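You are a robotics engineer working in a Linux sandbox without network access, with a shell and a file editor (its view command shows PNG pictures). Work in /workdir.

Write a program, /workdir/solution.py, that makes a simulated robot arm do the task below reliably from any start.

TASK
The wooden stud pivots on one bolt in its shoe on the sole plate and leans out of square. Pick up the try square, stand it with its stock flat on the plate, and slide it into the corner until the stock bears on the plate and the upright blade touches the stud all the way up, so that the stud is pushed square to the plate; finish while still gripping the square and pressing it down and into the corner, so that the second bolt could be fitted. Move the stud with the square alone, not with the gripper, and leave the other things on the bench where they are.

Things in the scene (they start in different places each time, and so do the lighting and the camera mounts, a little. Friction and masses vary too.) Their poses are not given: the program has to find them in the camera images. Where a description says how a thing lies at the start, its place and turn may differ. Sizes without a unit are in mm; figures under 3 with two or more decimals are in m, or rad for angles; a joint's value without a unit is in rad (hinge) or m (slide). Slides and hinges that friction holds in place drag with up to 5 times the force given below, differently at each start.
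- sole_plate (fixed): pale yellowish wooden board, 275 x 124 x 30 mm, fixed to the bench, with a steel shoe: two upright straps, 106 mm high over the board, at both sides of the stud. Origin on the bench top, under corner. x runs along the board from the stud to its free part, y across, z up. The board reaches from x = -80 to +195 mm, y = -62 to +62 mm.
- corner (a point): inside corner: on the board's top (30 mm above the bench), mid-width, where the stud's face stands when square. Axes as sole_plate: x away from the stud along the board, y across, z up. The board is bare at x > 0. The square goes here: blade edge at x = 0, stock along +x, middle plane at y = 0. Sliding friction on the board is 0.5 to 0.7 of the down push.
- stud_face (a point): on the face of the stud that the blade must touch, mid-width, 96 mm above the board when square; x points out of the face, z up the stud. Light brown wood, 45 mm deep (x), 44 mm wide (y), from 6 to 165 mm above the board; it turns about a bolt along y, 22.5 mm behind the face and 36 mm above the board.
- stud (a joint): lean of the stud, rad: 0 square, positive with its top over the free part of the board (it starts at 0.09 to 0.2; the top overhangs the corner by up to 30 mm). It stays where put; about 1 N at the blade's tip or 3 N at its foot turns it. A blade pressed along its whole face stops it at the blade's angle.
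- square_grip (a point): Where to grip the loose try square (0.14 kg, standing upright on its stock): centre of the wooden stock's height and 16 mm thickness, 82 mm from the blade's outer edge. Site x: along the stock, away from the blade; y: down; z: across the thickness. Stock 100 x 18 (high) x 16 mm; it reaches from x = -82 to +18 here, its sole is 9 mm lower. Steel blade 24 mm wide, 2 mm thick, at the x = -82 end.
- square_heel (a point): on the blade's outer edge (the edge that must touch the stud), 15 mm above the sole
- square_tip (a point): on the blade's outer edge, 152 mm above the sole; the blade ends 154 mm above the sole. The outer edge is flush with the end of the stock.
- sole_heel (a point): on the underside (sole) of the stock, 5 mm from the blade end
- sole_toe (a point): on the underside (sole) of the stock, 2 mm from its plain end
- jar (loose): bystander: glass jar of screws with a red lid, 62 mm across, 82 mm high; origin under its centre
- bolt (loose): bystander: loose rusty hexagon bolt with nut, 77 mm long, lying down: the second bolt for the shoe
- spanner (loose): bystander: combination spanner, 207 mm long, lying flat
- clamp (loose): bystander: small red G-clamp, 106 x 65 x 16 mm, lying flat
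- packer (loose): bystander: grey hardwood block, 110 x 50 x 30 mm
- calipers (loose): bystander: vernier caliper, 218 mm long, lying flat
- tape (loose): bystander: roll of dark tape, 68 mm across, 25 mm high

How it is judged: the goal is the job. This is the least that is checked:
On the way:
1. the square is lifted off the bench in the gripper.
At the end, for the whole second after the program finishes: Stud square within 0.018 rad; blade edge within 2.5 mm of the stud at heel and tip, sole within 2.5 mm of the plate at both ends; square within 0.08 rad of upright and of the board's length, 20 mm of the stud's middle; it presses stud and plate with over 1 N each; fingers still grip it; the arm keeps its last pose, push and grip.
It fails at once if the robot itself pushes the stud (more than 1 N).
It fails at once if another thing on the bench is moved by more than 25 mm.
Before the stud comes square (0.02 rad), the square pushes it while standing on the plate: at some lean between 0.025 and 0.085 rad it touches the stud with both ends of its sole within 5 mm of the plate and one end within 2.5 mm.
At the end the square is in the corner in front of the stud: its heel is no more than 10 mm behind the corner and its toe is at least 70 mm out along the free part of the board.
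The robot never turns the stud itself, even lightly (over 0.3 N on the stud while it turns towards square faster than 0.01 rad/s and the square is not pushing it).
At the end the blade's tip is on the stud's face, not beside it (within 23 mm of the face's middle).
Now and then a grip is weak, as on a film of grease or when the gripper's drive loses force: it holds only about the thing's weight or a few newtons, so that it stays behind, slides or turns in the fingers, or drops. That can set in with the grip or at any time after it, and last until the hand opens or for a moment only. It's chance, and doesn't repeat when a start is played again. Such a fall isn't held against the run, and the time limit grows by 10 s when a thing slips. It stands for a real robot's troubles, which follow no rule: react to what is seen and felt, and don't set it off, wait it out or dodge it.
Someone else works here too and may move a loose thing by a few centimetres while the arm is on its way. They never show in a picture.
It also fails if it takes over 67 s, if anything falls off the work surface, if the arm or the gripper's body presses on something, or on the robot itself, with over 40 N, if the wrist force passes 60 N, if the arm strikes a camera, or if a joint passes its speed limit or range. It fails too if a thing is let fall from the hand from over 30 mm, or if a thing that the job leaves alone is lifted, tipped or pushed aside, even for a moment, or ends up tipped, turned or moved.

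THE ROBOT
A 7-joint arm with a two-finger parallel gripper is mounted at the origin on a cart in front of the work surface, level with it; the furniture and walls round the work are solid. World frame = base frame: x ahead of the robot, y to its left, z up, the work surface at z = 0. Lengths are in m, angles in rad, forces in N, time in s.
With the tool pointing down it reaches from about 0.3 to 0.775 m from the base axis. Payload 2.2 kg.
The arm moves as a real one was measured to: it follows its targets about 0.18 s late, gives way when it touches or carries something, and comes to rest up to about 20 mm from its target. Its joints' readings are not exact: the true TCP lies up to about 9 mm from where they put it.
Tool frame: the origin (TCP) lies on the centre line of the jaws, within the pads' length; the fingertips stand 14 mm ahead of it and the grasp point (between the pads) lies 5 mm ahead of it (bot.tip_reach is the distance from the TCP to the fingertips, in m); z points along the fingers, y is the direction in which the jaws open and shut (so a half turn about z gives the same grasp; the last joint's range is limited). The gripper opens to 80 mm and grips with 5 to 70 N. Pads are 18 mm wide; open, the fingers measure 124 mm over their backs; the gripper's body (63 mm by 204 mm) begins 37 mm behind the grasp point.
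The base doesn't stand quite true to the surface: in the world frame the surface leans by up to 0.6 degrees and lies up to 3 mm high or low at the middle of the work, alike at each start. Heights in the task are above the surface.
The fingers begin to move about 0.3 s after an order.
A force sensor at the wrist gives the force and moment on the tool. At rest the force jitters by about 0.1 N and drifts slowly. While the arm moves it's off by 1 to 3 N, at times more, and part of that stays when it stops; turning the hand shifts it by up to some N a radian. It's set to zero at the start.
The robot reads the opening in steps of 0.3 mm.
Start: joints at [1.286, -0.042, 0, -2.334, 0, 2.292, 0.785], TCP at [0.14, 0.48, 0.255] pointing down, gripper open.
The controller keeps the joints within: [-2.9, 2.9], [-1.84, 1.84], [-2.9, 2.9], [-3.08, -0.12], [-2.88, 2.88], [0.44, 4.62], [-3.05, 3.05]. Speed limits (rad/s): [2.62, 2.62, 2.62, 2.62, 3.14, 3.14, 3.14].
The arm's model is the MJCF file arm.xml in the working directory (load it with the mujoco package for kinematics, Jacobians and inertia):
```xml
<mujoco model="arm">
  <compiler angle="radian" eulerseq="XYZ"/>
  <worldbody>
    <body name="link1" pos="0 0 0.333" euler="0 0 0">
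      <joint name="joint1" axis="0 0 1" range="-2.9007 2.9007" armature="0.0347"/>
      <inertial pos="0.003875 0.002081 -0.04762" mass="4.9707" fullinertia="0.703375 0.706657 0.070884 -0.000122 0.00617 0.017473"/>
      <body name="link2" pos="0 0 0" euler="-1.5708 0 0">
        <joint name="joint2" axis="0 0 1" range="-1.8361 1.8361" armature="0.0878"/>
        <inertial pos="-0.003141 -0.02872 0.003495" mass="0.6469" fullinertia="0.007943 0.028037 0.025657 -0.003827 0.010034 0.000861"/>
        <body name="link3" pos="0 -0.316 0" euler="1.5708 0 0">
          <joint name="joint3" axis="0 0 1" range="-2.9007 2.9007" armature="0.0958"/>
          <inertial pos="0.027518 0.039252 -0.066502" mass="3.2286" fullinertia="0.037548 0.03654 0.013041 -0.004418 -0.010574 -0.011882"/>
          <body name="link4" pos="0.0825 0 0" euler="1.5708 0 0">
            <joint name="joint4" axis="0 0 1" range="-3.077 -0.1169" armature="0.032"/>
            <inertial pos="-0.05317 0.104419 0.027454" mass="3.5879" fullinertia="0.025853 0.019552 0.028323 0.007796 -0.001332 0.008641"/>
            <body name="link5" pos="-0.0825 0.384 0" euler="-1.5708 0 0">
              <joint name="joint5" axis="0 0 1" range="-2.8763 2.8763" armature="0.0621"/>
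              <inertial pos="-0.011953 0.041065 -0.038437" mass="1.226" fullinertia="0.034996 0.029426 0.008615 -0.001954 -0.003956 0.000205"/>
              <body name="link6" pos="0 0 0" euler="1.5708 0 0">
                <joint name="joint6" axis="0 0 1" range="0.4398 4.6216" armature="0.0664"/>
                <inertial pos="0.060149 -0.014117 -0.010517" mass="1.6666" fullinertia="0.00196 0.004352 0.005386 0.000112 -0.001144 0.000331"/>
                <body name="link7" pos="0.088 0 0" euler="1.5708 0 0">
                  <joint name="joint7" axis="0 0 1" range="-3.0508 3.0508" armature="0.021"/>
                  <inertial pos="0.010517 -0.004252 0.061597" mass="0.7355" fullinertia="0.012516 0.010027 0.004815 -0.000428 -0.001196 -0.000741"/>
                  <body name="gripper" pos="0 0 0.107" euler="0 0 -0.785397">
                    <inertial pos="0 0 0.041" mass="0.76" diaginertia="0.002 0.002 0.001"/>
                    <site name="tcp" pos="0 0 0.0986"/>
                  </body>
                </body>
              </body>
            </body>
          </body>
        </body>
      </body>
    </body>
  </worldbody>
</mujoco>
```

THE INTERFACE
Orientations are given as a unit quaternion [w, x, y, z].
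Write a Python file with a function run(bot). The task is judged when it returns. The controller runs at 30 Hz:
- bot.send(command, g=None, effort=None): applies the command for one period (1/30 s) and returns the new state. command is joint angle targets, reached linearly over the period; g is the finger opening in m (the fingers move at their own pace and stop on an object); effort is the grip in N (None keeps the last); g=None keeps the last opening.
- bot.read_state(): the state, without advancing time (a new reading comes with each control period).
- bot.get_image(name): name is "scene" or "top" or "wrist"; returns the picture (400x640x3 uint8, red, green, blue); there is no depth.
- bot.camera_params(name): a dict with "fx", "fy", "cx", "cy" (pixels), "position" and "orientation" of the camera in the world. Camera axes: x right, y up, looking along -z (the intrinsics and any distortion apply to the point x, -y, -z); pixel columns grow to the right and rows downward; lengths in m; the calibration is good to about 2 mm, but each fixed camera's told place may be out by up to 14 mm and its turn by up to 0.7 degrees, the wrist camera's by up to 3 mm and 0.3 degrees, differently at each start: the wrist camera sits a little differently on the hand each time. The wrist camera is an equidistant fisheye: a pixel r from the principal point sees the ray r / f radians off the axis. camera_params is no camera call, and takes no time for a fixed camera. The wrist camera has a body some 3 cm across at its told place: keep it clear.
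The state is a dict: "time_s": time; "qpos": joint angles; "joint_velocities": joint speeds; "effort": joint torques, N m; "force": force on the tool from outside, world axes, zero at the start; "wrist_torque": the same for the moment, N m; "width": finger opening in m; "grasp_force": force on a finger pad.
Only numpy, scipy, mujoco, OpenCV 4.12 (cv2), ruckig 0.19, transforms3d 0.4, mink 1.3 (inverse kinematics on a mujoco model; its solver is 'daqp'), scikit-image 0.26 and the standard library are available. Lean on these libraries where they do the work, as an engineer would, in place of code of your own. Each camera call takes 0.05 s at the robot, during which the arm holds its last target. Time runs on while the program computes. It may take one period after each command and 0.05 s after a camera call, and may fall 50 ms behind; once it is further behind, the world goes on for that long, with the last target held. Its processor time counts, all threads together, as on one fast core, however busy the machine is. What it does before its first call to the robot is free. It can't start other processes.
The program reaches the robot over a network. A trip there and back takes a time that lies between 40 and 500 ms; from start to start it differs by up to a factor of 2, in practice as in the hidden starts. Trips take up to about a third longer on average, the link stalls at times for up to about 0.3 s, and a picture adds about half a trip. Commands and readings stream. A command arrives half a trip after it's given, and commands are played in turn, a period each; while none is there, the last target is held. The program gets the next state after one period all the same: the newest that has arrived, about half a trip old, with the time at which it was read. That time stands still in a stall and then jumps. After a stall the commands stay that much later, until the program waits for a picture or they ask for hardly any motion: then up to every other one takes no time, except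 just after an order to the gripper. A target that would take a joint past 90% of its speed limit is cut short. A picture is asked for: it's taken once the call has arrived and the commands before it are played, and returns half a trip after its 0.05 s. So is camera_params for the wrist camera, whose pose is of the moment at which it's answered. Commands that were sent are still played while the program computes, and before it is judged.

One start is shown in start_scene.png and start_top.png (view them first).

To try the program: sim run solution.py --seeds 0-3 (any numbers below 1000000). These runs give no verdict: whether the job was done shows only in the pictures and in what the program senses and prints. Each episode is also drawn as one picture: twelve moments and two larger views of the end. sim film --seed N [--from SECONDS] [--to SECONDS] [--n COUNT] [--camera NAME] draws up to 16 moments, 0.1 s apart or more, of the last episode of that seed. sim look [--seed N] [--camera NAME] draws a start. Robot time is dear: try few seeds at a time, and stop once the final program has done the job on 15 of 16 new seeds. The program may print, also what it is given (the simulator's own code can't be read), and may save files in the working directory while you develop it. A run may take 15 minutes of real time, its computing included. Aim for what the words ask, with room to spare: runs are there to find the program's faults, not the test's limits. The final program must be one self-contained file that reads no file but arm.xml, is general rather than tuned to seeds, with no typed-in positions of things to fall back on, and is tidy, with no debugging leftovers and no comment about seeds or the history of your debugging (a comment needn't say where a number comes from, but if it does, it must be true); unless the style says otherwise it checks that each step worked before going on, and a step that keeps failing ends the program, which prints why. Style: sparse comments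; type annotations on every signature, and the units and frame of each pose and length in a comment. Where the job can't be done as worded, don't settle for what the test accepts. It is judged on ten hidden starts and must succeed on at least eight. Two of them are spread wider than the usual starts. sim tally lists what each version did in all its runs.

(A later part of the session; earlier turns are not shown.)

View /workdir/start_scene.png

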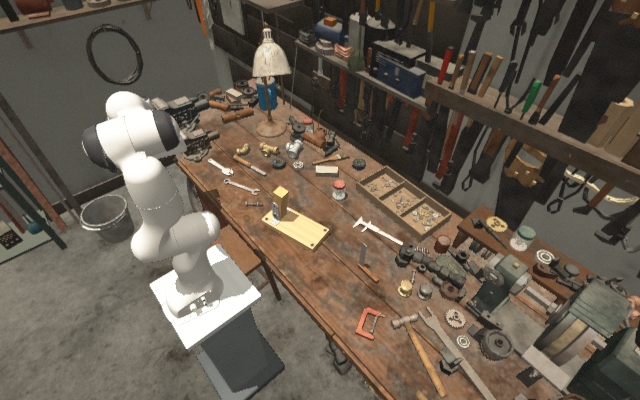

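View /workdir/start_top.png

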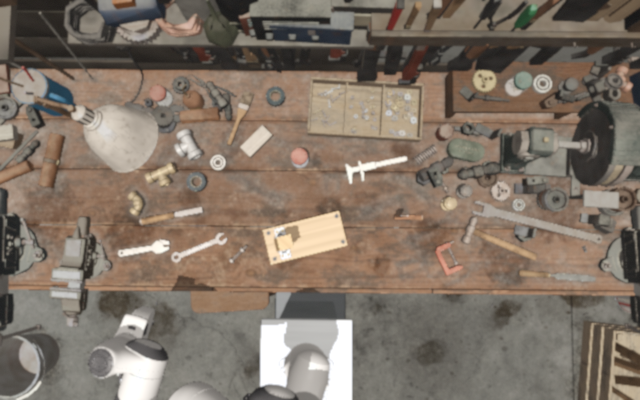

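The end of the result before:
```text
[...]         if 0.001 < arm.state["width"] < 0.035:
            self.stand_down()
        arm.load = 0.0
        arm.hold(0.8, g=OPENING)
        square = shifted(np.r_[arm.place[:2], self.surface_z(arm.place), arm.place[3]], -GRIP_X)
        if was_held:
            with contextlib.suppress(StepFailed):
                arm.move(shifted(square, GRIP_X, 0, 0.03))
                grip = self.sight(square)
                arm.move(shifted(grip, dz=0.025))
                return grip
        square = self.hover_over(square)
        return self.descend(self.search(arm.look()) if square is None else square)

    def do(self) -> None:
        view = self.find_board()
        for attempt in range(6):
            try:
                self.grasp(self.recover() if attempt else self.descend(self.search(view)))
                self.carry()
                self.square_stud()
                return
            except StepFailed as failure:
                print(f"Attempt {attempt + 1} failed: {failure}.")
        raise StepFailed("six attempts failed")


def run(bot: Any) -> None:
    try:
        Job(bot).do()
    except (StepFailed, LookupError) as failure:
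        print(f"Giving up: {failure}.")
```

View /workdir/pics/film_45_5009.png

View /workdir/pics/film_45_5010.png

View /workdir/m.png

```bash
cd /workdir && sim tally | tail -40; sed -n 325,645p solution.py
```

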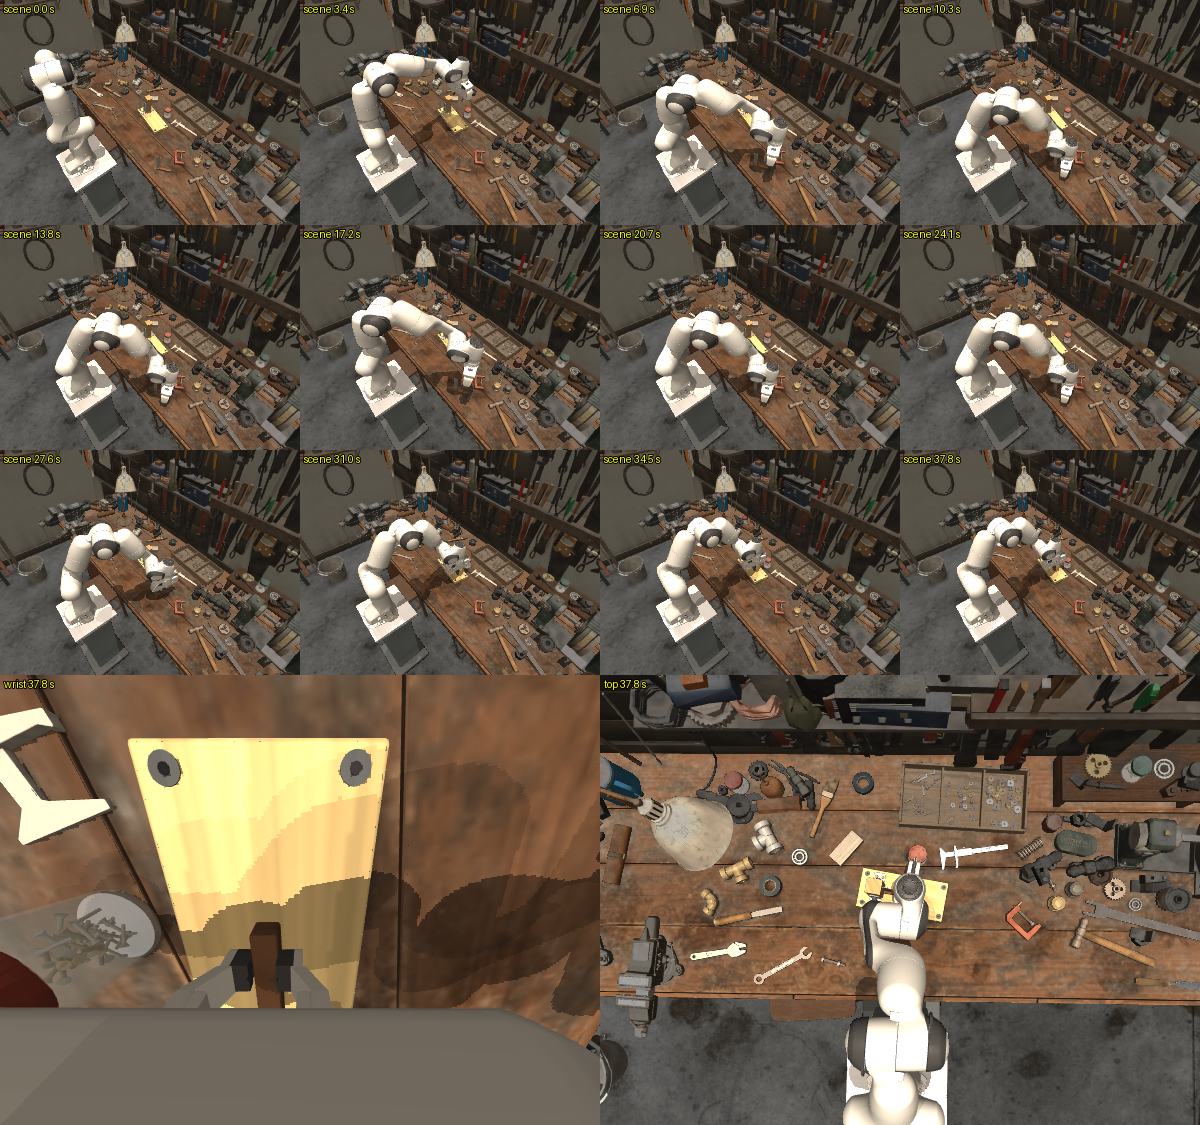

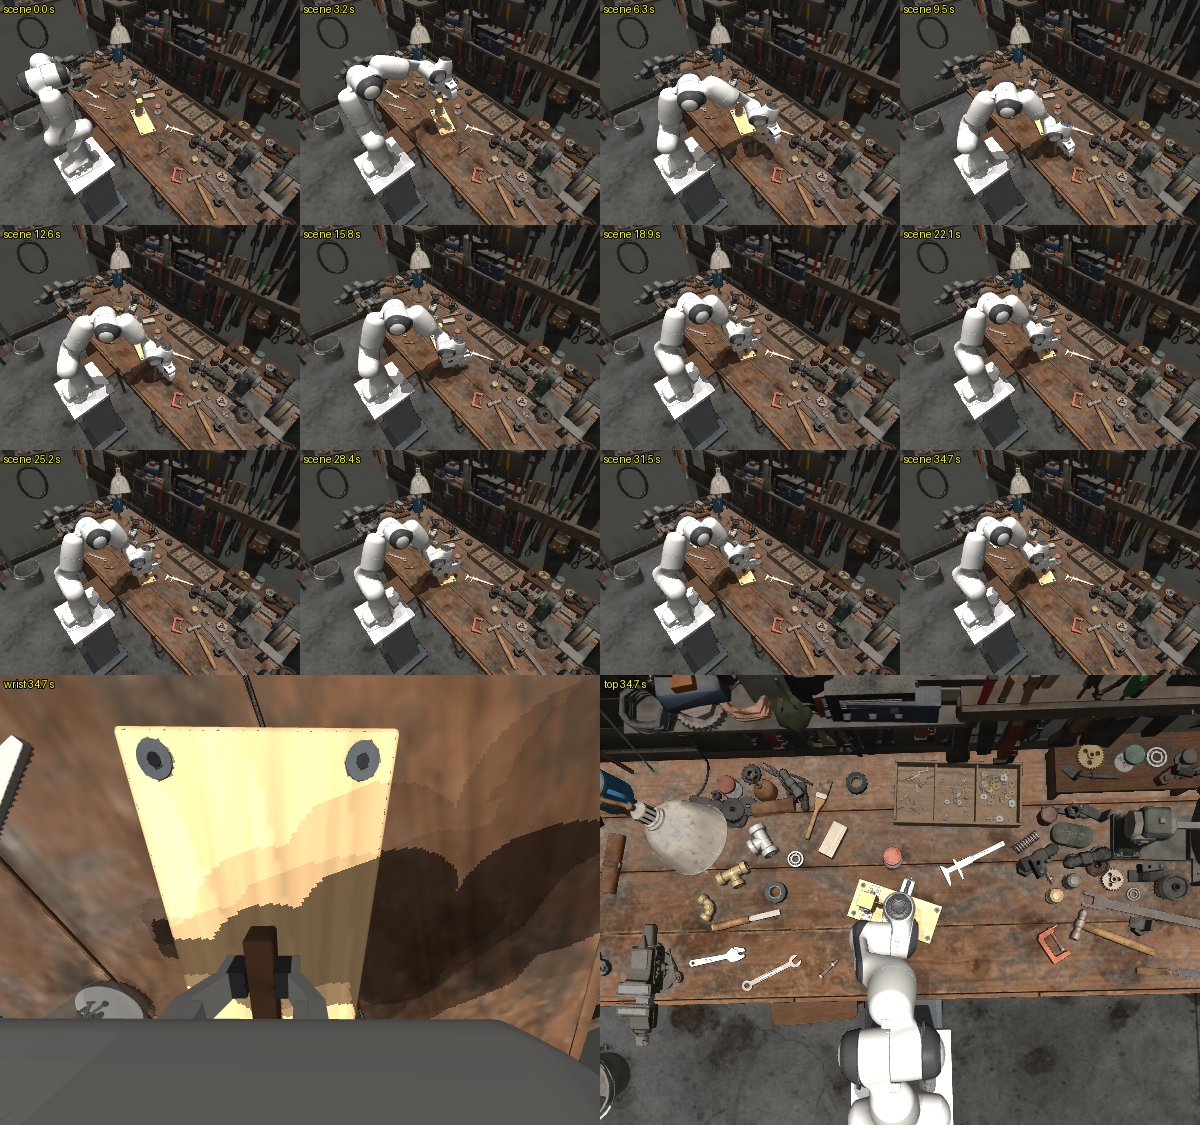

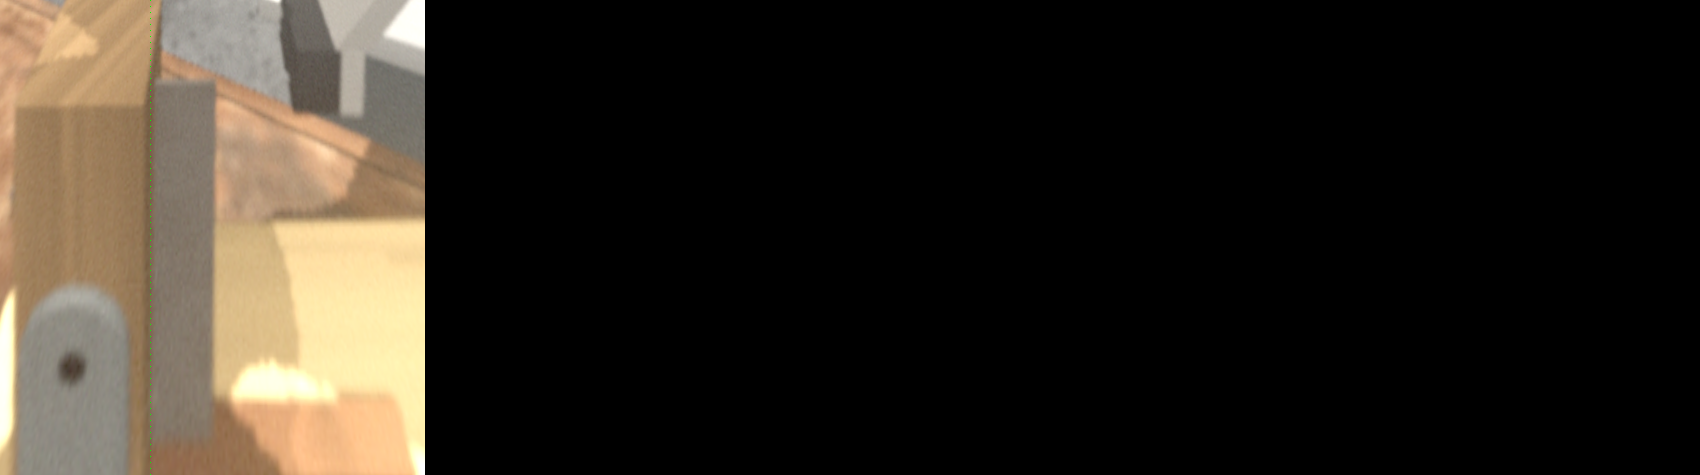

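```text
version 1, probe.py: 3 runs, on seeds 0-2; peak wrist force 1 N, highest fall 0 mm, largest shift of a thing to be left alone 0 mm
version 2, dev.py: 2 runs, on seeds 1,3; peak wrist force 25 N, highest fall 0 mm, largest shift of a thing to be left alone 3 mm
version 3, dev.py: 3 runs, on seeds 0,2,4; peak wrist force 32 N, highest fall 0 mm, largest shift of a thing to be left alone 0 mm
version 4, dev.py: 3 runs, on seeds 2,5-6; peak wrist force 32 N, highest fall 0 mm, largest shift of a thing to be left alone 0 mm
version 5, dev.py: 6 runs, on seeds 106,111,116-117,126,132; peak wrist force 33 N, highest fall 0 mm, largest shift of a thing to be left alone 0 mm
version 6, dev.py: 4 runs, on seeds 6,106,111,132; peak wrist force 40 N, highest fall 31 mm, largest shift of a thing to be left alone 0 mm
version 7, dev.py: 3 runs, on seeds 106,111,132; peak wrist force 38 N, highest fall 40 mm, largest shift of a thing to be left alone 0 mm
version 8, dev.py: 4 runs, on seeds 100,103-104,126; peak wrist force 37 N, highest fall 0 mm, largest shift of a thing to be left alone 0 mm
version 9, solution.py as it stands: 16 runs, on seeds 5000-5015; peak wrist force 42 N, highest fall 0 mm, largest shift of a thing to be left alone 0 mm
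version 10, dev.py: 1 runs, on seeds 5000; peak wrist force 39 N, highest fall 0 mm, largest shift of a thing to be left alone 0 mm
    pale = top.rgb[..., 1] * (1 + 4 * np.clip(top.yellow, -0.1, 0.1)) - 0.5 * top.rgb[..., 2]
    return find_bars(top.rectify(pale, grid), grid, BOARD, 1)[0]


def spot_jars(view: View, near: Array) -> list[Array]:
    """World position (m) of the jar's red lid if it is seen near a place, as a list of one or none."""
    grid = plane_grid(near[:2], (0.3, 0.3), JAR_HEIGHT, 0.004)
    red = -view.rectify(view.yellow, grid)
    radius = np.hypot(*np.mgrid[-12:13, -12:13]) * 0.004
    lid, ring = radius < JAR_RADIUS - 0.004, abs(radius - JAR_RADIUS - 0.01) < 0.006
    score = cv2.filter2D(np.nan_to_num(red), -1, lid / lid.sum() - ring / ring.sum())
    score[cv2.dilate(np.uint8(np.isnan(red)), np.uint8(lid)) > 0] = 0
    return [grid.reshape(-1, 3)[score.argmax()]] if score.max() > 0.09 else []


def fit_board(view: View, rough: Array) -> tuple[Array, float]:
    """Place and score of the board frame near a rough place."""
    places = [shifted(rough, dx, dy) for dx in (-0.02, 0, 0.02) for dy in (-0.02, 0, 0.02)]
    places, _ = climb(BOARD_OUTLINES, view, places, 0.006, 9.0, 4)
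    places, _ = climb(BOARD_OUTLINES, view, places[:2], 0.002, 4.0, 5)
    places, scores = climb(BOARD_OUTLINES, view, places[:1], 0.0007, 2.0, 8)
    return places[0], float(scores[0])


def orient_board(view: View, board: Array) -> Array:
    """The board frame's place with its origin at the end where shoe and stud break the plain wood."""
    ends = [board, shifted(board, BOARD[:, 0].sum()) - (0, 0, 0, np.pi)]
    patch = plane_grid((-0.02, 0), (0.03, 0.05), 0, 0.003)
    charts = [view.rectify(view.warm, patch @ level(end)[:3, :3].T + end[:3]) for end in ends]
    return ends[int(np.argmax([np.ma.masked_invalid(chart).std() or 0 for chart in charts]))]


# ---------------------------------------------------------------- arm

def tool(place: Array, lean: float) -> Array:
    """Pose of the tool pointing down at a place, with its wrist leaning (rad) towards the place's +x."""
    return level(place) @ pose(rotvec=(0, lean, 0)) @ np.diag([1.0, -1, -1, 1])


def camera_pose(params: dict) -> Array:
    """World pose of a camera, with x right, y down and z ahead."""
    turn = Rotation.from_quat(params["orientation"], scalar_first=True)
    return pose(params["position"], turn.as_rotvec()) @ np.diag([1.0, -1, -1, 1])


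def middle_yaw(place: Array) -> float:
    """Hand yaw that puts the last joint mid-range at this place."""
    return np.arctan2(place[1], place[0]) + np.pi / 4


def within_turn(place: Array) -> Array:
    """The same place with the yaw that the last joint can best reach."""
    return np.r_[place[:3], wrap(place[3], middle_yaw(place))]


class Arm:
    """Moves the downward hand between places, offsetting its targets for the arm's lag, friction and give."""

    def __init__(self, bot: Any) -> None:
        self.model = mujoco.MjModel.from_xml_path("arm.xml")
        self.data = mujoco.MjData(self.model)
        self.bot = bot
        self.state = bot.read_state()
        self.wrenches: deque = deque([np.zeros(6)], maxlen=5)
        self.q = np.array(self.state["qpos"])
        self.velocity, self.drag = np.zeros(7), np.zeros(7)
        self.trim = np.zeros(4)  # added to the place: m, m, m, rad
        self.load = 0.0  # N carried
        self.lean = 0.0  # rad, see tool(); free moves bring it to LEAN
        self.place = self.reached(middle_yaw(self.hand()[:3, 3]))
        self.lens = bot.camera_params("wrist")
        self.mount = np.linalg.inv(self.hand()) @ camera_pose(self.lens)  # camera in the tool frame

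    def kinematics(self, q: Array) -> tuple[Array, Array]:
        """Tool pose and its Jacobian (world axes)."""
        self.data.qpos[:] = q
        mujoco.mj_fwdPosition(self.model, self.data)
        out, jacobian = np.eye(4), np.zeros((6, 7))
        out[:3, :3], out[:3, 3] = self.data.site_xmat[0].reshape(3, 3), self.data.site_xpos[0]
        mujoco.mj_jacSite(self.model, self.data, jacobian[:3], jacobian[3:], 0)
        return out, jacobian

    def hand(self) -> Array:
        """Tool pose by the joint readings."""
        return self.kinematics(self.state["qpos"])[0]

    def reached(self, near_yaw: float | None = None) -> Array:
        """Place of the hand by the joint readings."""
        hand = self.hand()
        yaw = np.arctan2(hand[1, 0], hand[0, 0])
        return np.r_[hand[:3, 3], wrap(yaw, self.place[3] if near_yaw is None else near_yaw)]

    def wrench(self) -> Array:
        """Smoothed force and moment on the tool, world axes."""
        return np.mean(self.wrenches, 0)

    def solve(self, place: Array) -> Array:
        """Joints for a place; the elbow swings aside when the last joint nears its stop."""
        q, goal = self.q.copy(), tool(place, self.lean)
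        turn = middle_yaw(place) - place[3]
        swing = -np.sign(turn) * 0.1 * np.logaddexp(0, (abs(turn) - 2.75) / 0.1) / 0.75
        q[0], q[2] = q[0] + q[2] - swing, swing
        free = [0, 1, 3, 4, 5, 6]
        for _ in range(4):
            now, jacobian = self.kinematics(q)
            twist = Rotation.from_matrix(goal[:3, :3] @ now[:3, :3].T).as_rotvec()
            part = jacobian[:, free]
            error = np.r_[goal[:3, 3] - now[:3, 3], twist]
            q[free] += np.linalg.solve(part.T @ part + 1e-5 * np.eye(6), part.T @ error)
        return q

    def step(self, place: Array, push: Any = np.zeros(6), **grip: float) -> None:
        """One period towards a place, exerting a wrench (world axes, at the TCP)."""
        before = np.clip(self.q, Q_MIN, Q_MAX)
        self.place, self.q = place, self.solve(place + self.trim)
        q = np.clip(self.q, Q_MIN, Q_MAX)
        velocity = 0.5 * self.velocity + 0.5 * (q - before) / DT
        acceleration, self.velocity = (velocity - self.velocity) / DT, velocity
        self.drag = np.clip(self.drag + (q - before) / 0.001, -1, 1)
        jacobian, flange, inertia = self.kinematics(q)[1], np.zeros((6, 7)), np.zeros(7)
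        mujoco.mj_jacBody(self.model, self.data, flange[:3], flange[3:], self.model.nbody - 1)
        mujoco.mj_mulM(self.model, self.data, inertia, acceleration)
        torque = (jacobian.T @ push + (SAG + self.load) * flange[2] + FRICTION * self.drag + inertia
                  + (JOINT_D + flange.T @ FLANGE_D @ flange) @ velocity)
        target = q + np.linalg.solve(JOINT_K + flange.T @ FLANGE_K @ flange, torque)
        self.state = self.bot.send(np.clip(target, Q_MIN - 0.04, Q_MAX + 0.04), **grip)
        self.wrenches.append(np.r_[self.state["force"], self.state["wrist_torque"]])

    def hold(self, seconds: float, **grip: float) -> None:
        for _ in range(round(seconds / DT)):
            self.step(self.place, **grip)

    def rest(self) -> None:
        """Wait until the readings show the arm standing still."""
        self.hold(0.2)
        for _ in range(30):
            if np.abs(self.state["joint_velocities"]).max() < 0.015:
                break
            self.step(self.place)

    def move(self, *goals: Array, speed: float = 0.3, **grip: float) -> None:
        """Move in straight lines through places at about a mean speed (m/s), rounding the corners."""
        start, lean, legs, end = self.place, self.lean, [], 0.0
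        for a, b in zip((start, *goals), goals):
            length = np.linalg.norm((b - a)[:3])
            turn = abs(middle_yaw(b) - b[3] - middle_yaw(a) + a[3])
            span = max(0.35 + max(length / speed, turn / 1.35, 2 * abs(LEAN - lean)), turn / 1.15)
            begin = end - 0.35 * min(span, legs[-1][1]) if legs else 0.0
            legs.append((begin, span, b - a))
            end = begin + span
        limit = np.clip(np.linalg.norm(self.wrench()[:3]), 3, 17) + 8  # N
        t, rate, blocked = 0.0, 1.0, None
        while t < end and rate > 0:
            t += rate * DT
            self.trim *= 0.9
            self.lean = lean + (LEAN - lean) * ease(t / end)
            self.step(start + sum(ease((t - begin) / span) * change for begin, span, change in legs), **grip)
            if blocked is not None:
                rate -= 0.25
            elif np.linalg.norm(self.wrench()[:3]) > limit:
                blocked = self.reached(), self.wrench()
        if blocked is not None:
            self.yield_to(blocked[0])
            raise Blocked(blocked[1])
        self.rest()

    def yield_to(self, place: Array, push: Any = np.zeros(6)) -> None:
        """Bring the target to a place and let a wrench (world axes) fade."""
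        start = self.place
        for u in map(ease, np.linspace(0.1, 1, 12)):
            self.step(start + u * (place - start), (1 - u) * push)
        self.rest()

    def settle(self, tolerance: float) -> None:
        """Trim the targets until the TCP is within a tolerance (m) of its place, unless the hand leans on something."""
        for _ in range(3):
            error = (self.place - self.reached()) * (1, 1, 1, 0)
            if np.linalg.norm(error) < tolerance or np.linalg.norm(self.wrench()[:3]) > 3.5:
                break
            for _ in range(6):
                self.trim += error / 6
                self.step(self.place)
            self.rest()

    def touch(self, lowest: float, speed: float = 0.022) -> bool:
        """Sink until the tool bears on something; False if the TCP gets down to lowest (world z, m)."""
        free = self.wrench()[2]
        while self.place[2] > lowest - 0.012:
            self.step(shifted(self.place, dz=-speed * DT))
            if self.state["force"][2] - free > 2.5:
                self.hold(0.3)
                if self.wrench()[2] - free > 2.5:
                    return True
        return False

    def look(self, hide_fingers: bool = True) -> View:
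        """A wrist picture from the standing arm, with the hand blanked out."""
        image = self.bot.get_image("wrist")
        self.state = self.bot.read_state()
        view = View(image, self.lens, self.hand() @ self.mount, fisheye=True)
        gap = self.state["width"] / 2
        finger = np.array([[-0.011, gap, -0.035], [0.011, gap + 0.022, 0.015]])  # tool frame
        view.hide([PALM, finger, finger * (1, -1, 1)] if hide_fingers else [PALM], self.hand())
        return view


# ---------------------------------------------------------------- the job

# Hand places (world) from which the wrist camera covers the arm's reach.
LOOKOUTS = np.array([[0.53, -0.20, 0.32, 0], [0.45, -0.40, 0.32, -0.7],
                     [0.60, -0.10, 0.32, -1.2], [0.50, 0.20, 0.32, 0]])
REACH = (0.52, 0), (0.25, 0.62)  # centre and half size of the searched world rectangle, m
HOVER = 0.22  # m, TCP above the surface: the fingers clear the blade
OPENING = 0.05  # m
GRIP = 70.0  # N
TIP_GAP = 0.0045  # m between fingertips and sole
TIP_GAP_BY_JAR = 0.0095  # m, lifts the gripper's body over the jar's lid
WEIGHT = 1.4  # N, of the square
RUN_UP = 0.045  # m from the corner to the heel at set-down, clear of the stud's overhang
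PRESS_DOWN, PRESS_IN = 25.0, 29.0  # N
SLIP_LIMITS = (0.0016, 0.001, 0.0016)  # m, for the HELD_EDGES
SENSOR_LEVER = 0.2056  # m from the TCP up to the point that wrist moments refer to


class Job:
    """The steps of the job. All places are (x, y, z, yaw) in the world, as the joint readings put it."""

    def __init__(self, bot: Any) -> None:
        self.bot, self.arm = bot, Arm(bot)
        self.board = np.zeros(4)  # place of the board frame
        self.bench_z = 0.0  # m, world
        self.grip_z = bot.tip_reach + TIP_GAP  # m, TCP above the sole
        self.held: Array | None = None  # pose of the square in the tool frame
        self.edges = np.zeros(3)  # held_edges() right after gripping, m
        self.jars: list[Array] = []  # world positions, m
        self.push = np.zeros(6)  # wrench being exerted, world axes
        self.sidestep = 0.0  # m across the stock, away from something that the hand met
        self.clear_spot = np.zeros(4)  # last hand place with the whole stock over one surface

    def off_board(self, place: Array) -> float:
        """Level distance from the board's outline, m; 0 over the board."""
        local = np.linalg.solve(level(self.board), np.r_[place[:3], 1])[:2]
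        return float(np.linalg.norm(local - np.clip(local, BOARD[0, :2], BOARD[1, :2])))

    def surface_z(self, place: Array) -> float:
        """World height of the bench or board under a place, m."""
        return self.bench_z if self.off_board(place) > 0 else self.board[2]

    def rise(self, z: float) -> None:
        """Go straight up to a world height (m) if below it."""
        if self.arm.place[2] < z - 0.001:
            self.arm.move(np.r_[self.arm.place[:2], z, self.arm.place[3]])

    def find_board(self) -> View:
        """Locate the board from overhead, then closely; returns the close view."""
        params = self.bot.camera_params("top")
        for _ in range(2):
            top = View(self.bot.get_image("top"), params, camera_pose(params), fisheye=False)
            rough = spot_board(top)
            self.arm.move(np.r_[shifted(rough, BOARD[:, 0].mean())[:2], LOOKOUTS[0, 2:]], speed=0.4)
            view = self.arm.look()
            board, score = fit_board(view, rough)
            if score > 0.2:
                self.board = orient_board(view, board)
                self.note_jar(view, top)
                return view
            self.arm.move(LOOKOUTS[1])
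        raise StepFailed("the sole plate was not found")

    def note_jar(self, close: View, top: View) -> None:
        """Locate the jar, and grip higher if the gripper's body will pass over it at the corner."""
        middle = shifted(self.board, 0.12)
        self.jars = spot_jars(close, middle) or spot_jars(top, middle)
        for jar in self.jars:
            along, across = np.linalg.solve(level(self.board), np.r_[jar, 1])[:2]
            if -0.01 < along < 0.21 and abs(across) < PALM[1, 1] + JAR_RADIUS + 0.012:
                self.grip_z = self.bot.tip_reach + TIP_GAP_BY_JAR

    def hover_over(self, square: Array) -> Array | None:
        """Bring the open hand above the square near a place; returns its place, or None if it is not there."""
        for _ in range(3):
            self.rise(square[2] + HOVER)
            self.arm.move(within_turn(shifted(square, GRIP_X + 0.02, -0.012, HOVER)), speed=0.35, g=OPENING)
            view, middle = self.arm.look(), shifted(square, 0.05)
            heights = {self.bench_z, self.board[2]} if self.off_board(middle) < 0.03 else {self.bench_z}
            found = [find_square(view, middle[:2], (0.12, 0.12), z, 4) for z in heights]
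            seen, score = max(found, key=lambda f: f[1] * (f[0][2] == self.surface_z(shifted(f[0], 0.05))))
            fallen = [find_square(view, middle[:2], (0.12, 0.12), self.bench_z, 4, side)[1]
                      for side in (1, -1) if self.held is not None]
            if score < max([0.17, *fallen]):
                return None
            seen[3] = wrap(seen[3], self.arm.place[3])
            if np.linalg.norm((seen - square)[:2]) < 0.025 and abs(seen[3] - self.arm.place[3]) < 0.3:
                return seen
            square = seen
        return None

    def search(self, view: View) -> Array:
        """Look over the bench, from this view on, until the hand hovers above the square; returns its place."""
        for k, lookout in enumerate([None, *LOOKOUTS]):
            if lookout is not None:
                self.rise(HOVER + BOARD_TOP)
                self.arm.move(lookout, speed=0.35, g=0.08)
                view = self.arm.look()
            sides = (0,) if self.held is None else (0, 1, -1)
            found = [(*find_square(view, *REACH, self.bench_z, 16, side), side) for side in sides]
            if self.held is not None:
                found.append((*find_square(view, shifted(self.board, 0.1)[:2], (0.11, 0.11), self.board[2], 3), 0))
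            square, score, side = max(found, key=lambda f: f[1])
            if score > 0.31 - 0.015 * k and 0.28 < np.hypot(*shifted(square, GRIP_X)[:2]) < 0.79:
                square = self.hover_over(self.stand_up(square, side) if side else square)
                if square is not None:
                    return square
        raise LookupError("the try square was not found standing, or lying flat on the bench")

    def stand_up(self, fallen: Array, side: int) -> Array:
        """Pinch a fallen square's blade and swing it up about the stock's edge; returns its standing place."""
        arm, tips, radius = self.arm, self.bot.tip_reach, 0.130  # radius: m from the sole to the pinch

        def over_blade(place: Array, along: float, up: float) -> Array:
            """The hand above the blade's centre line: along from the sole's edge and up from the bench, m."""
```

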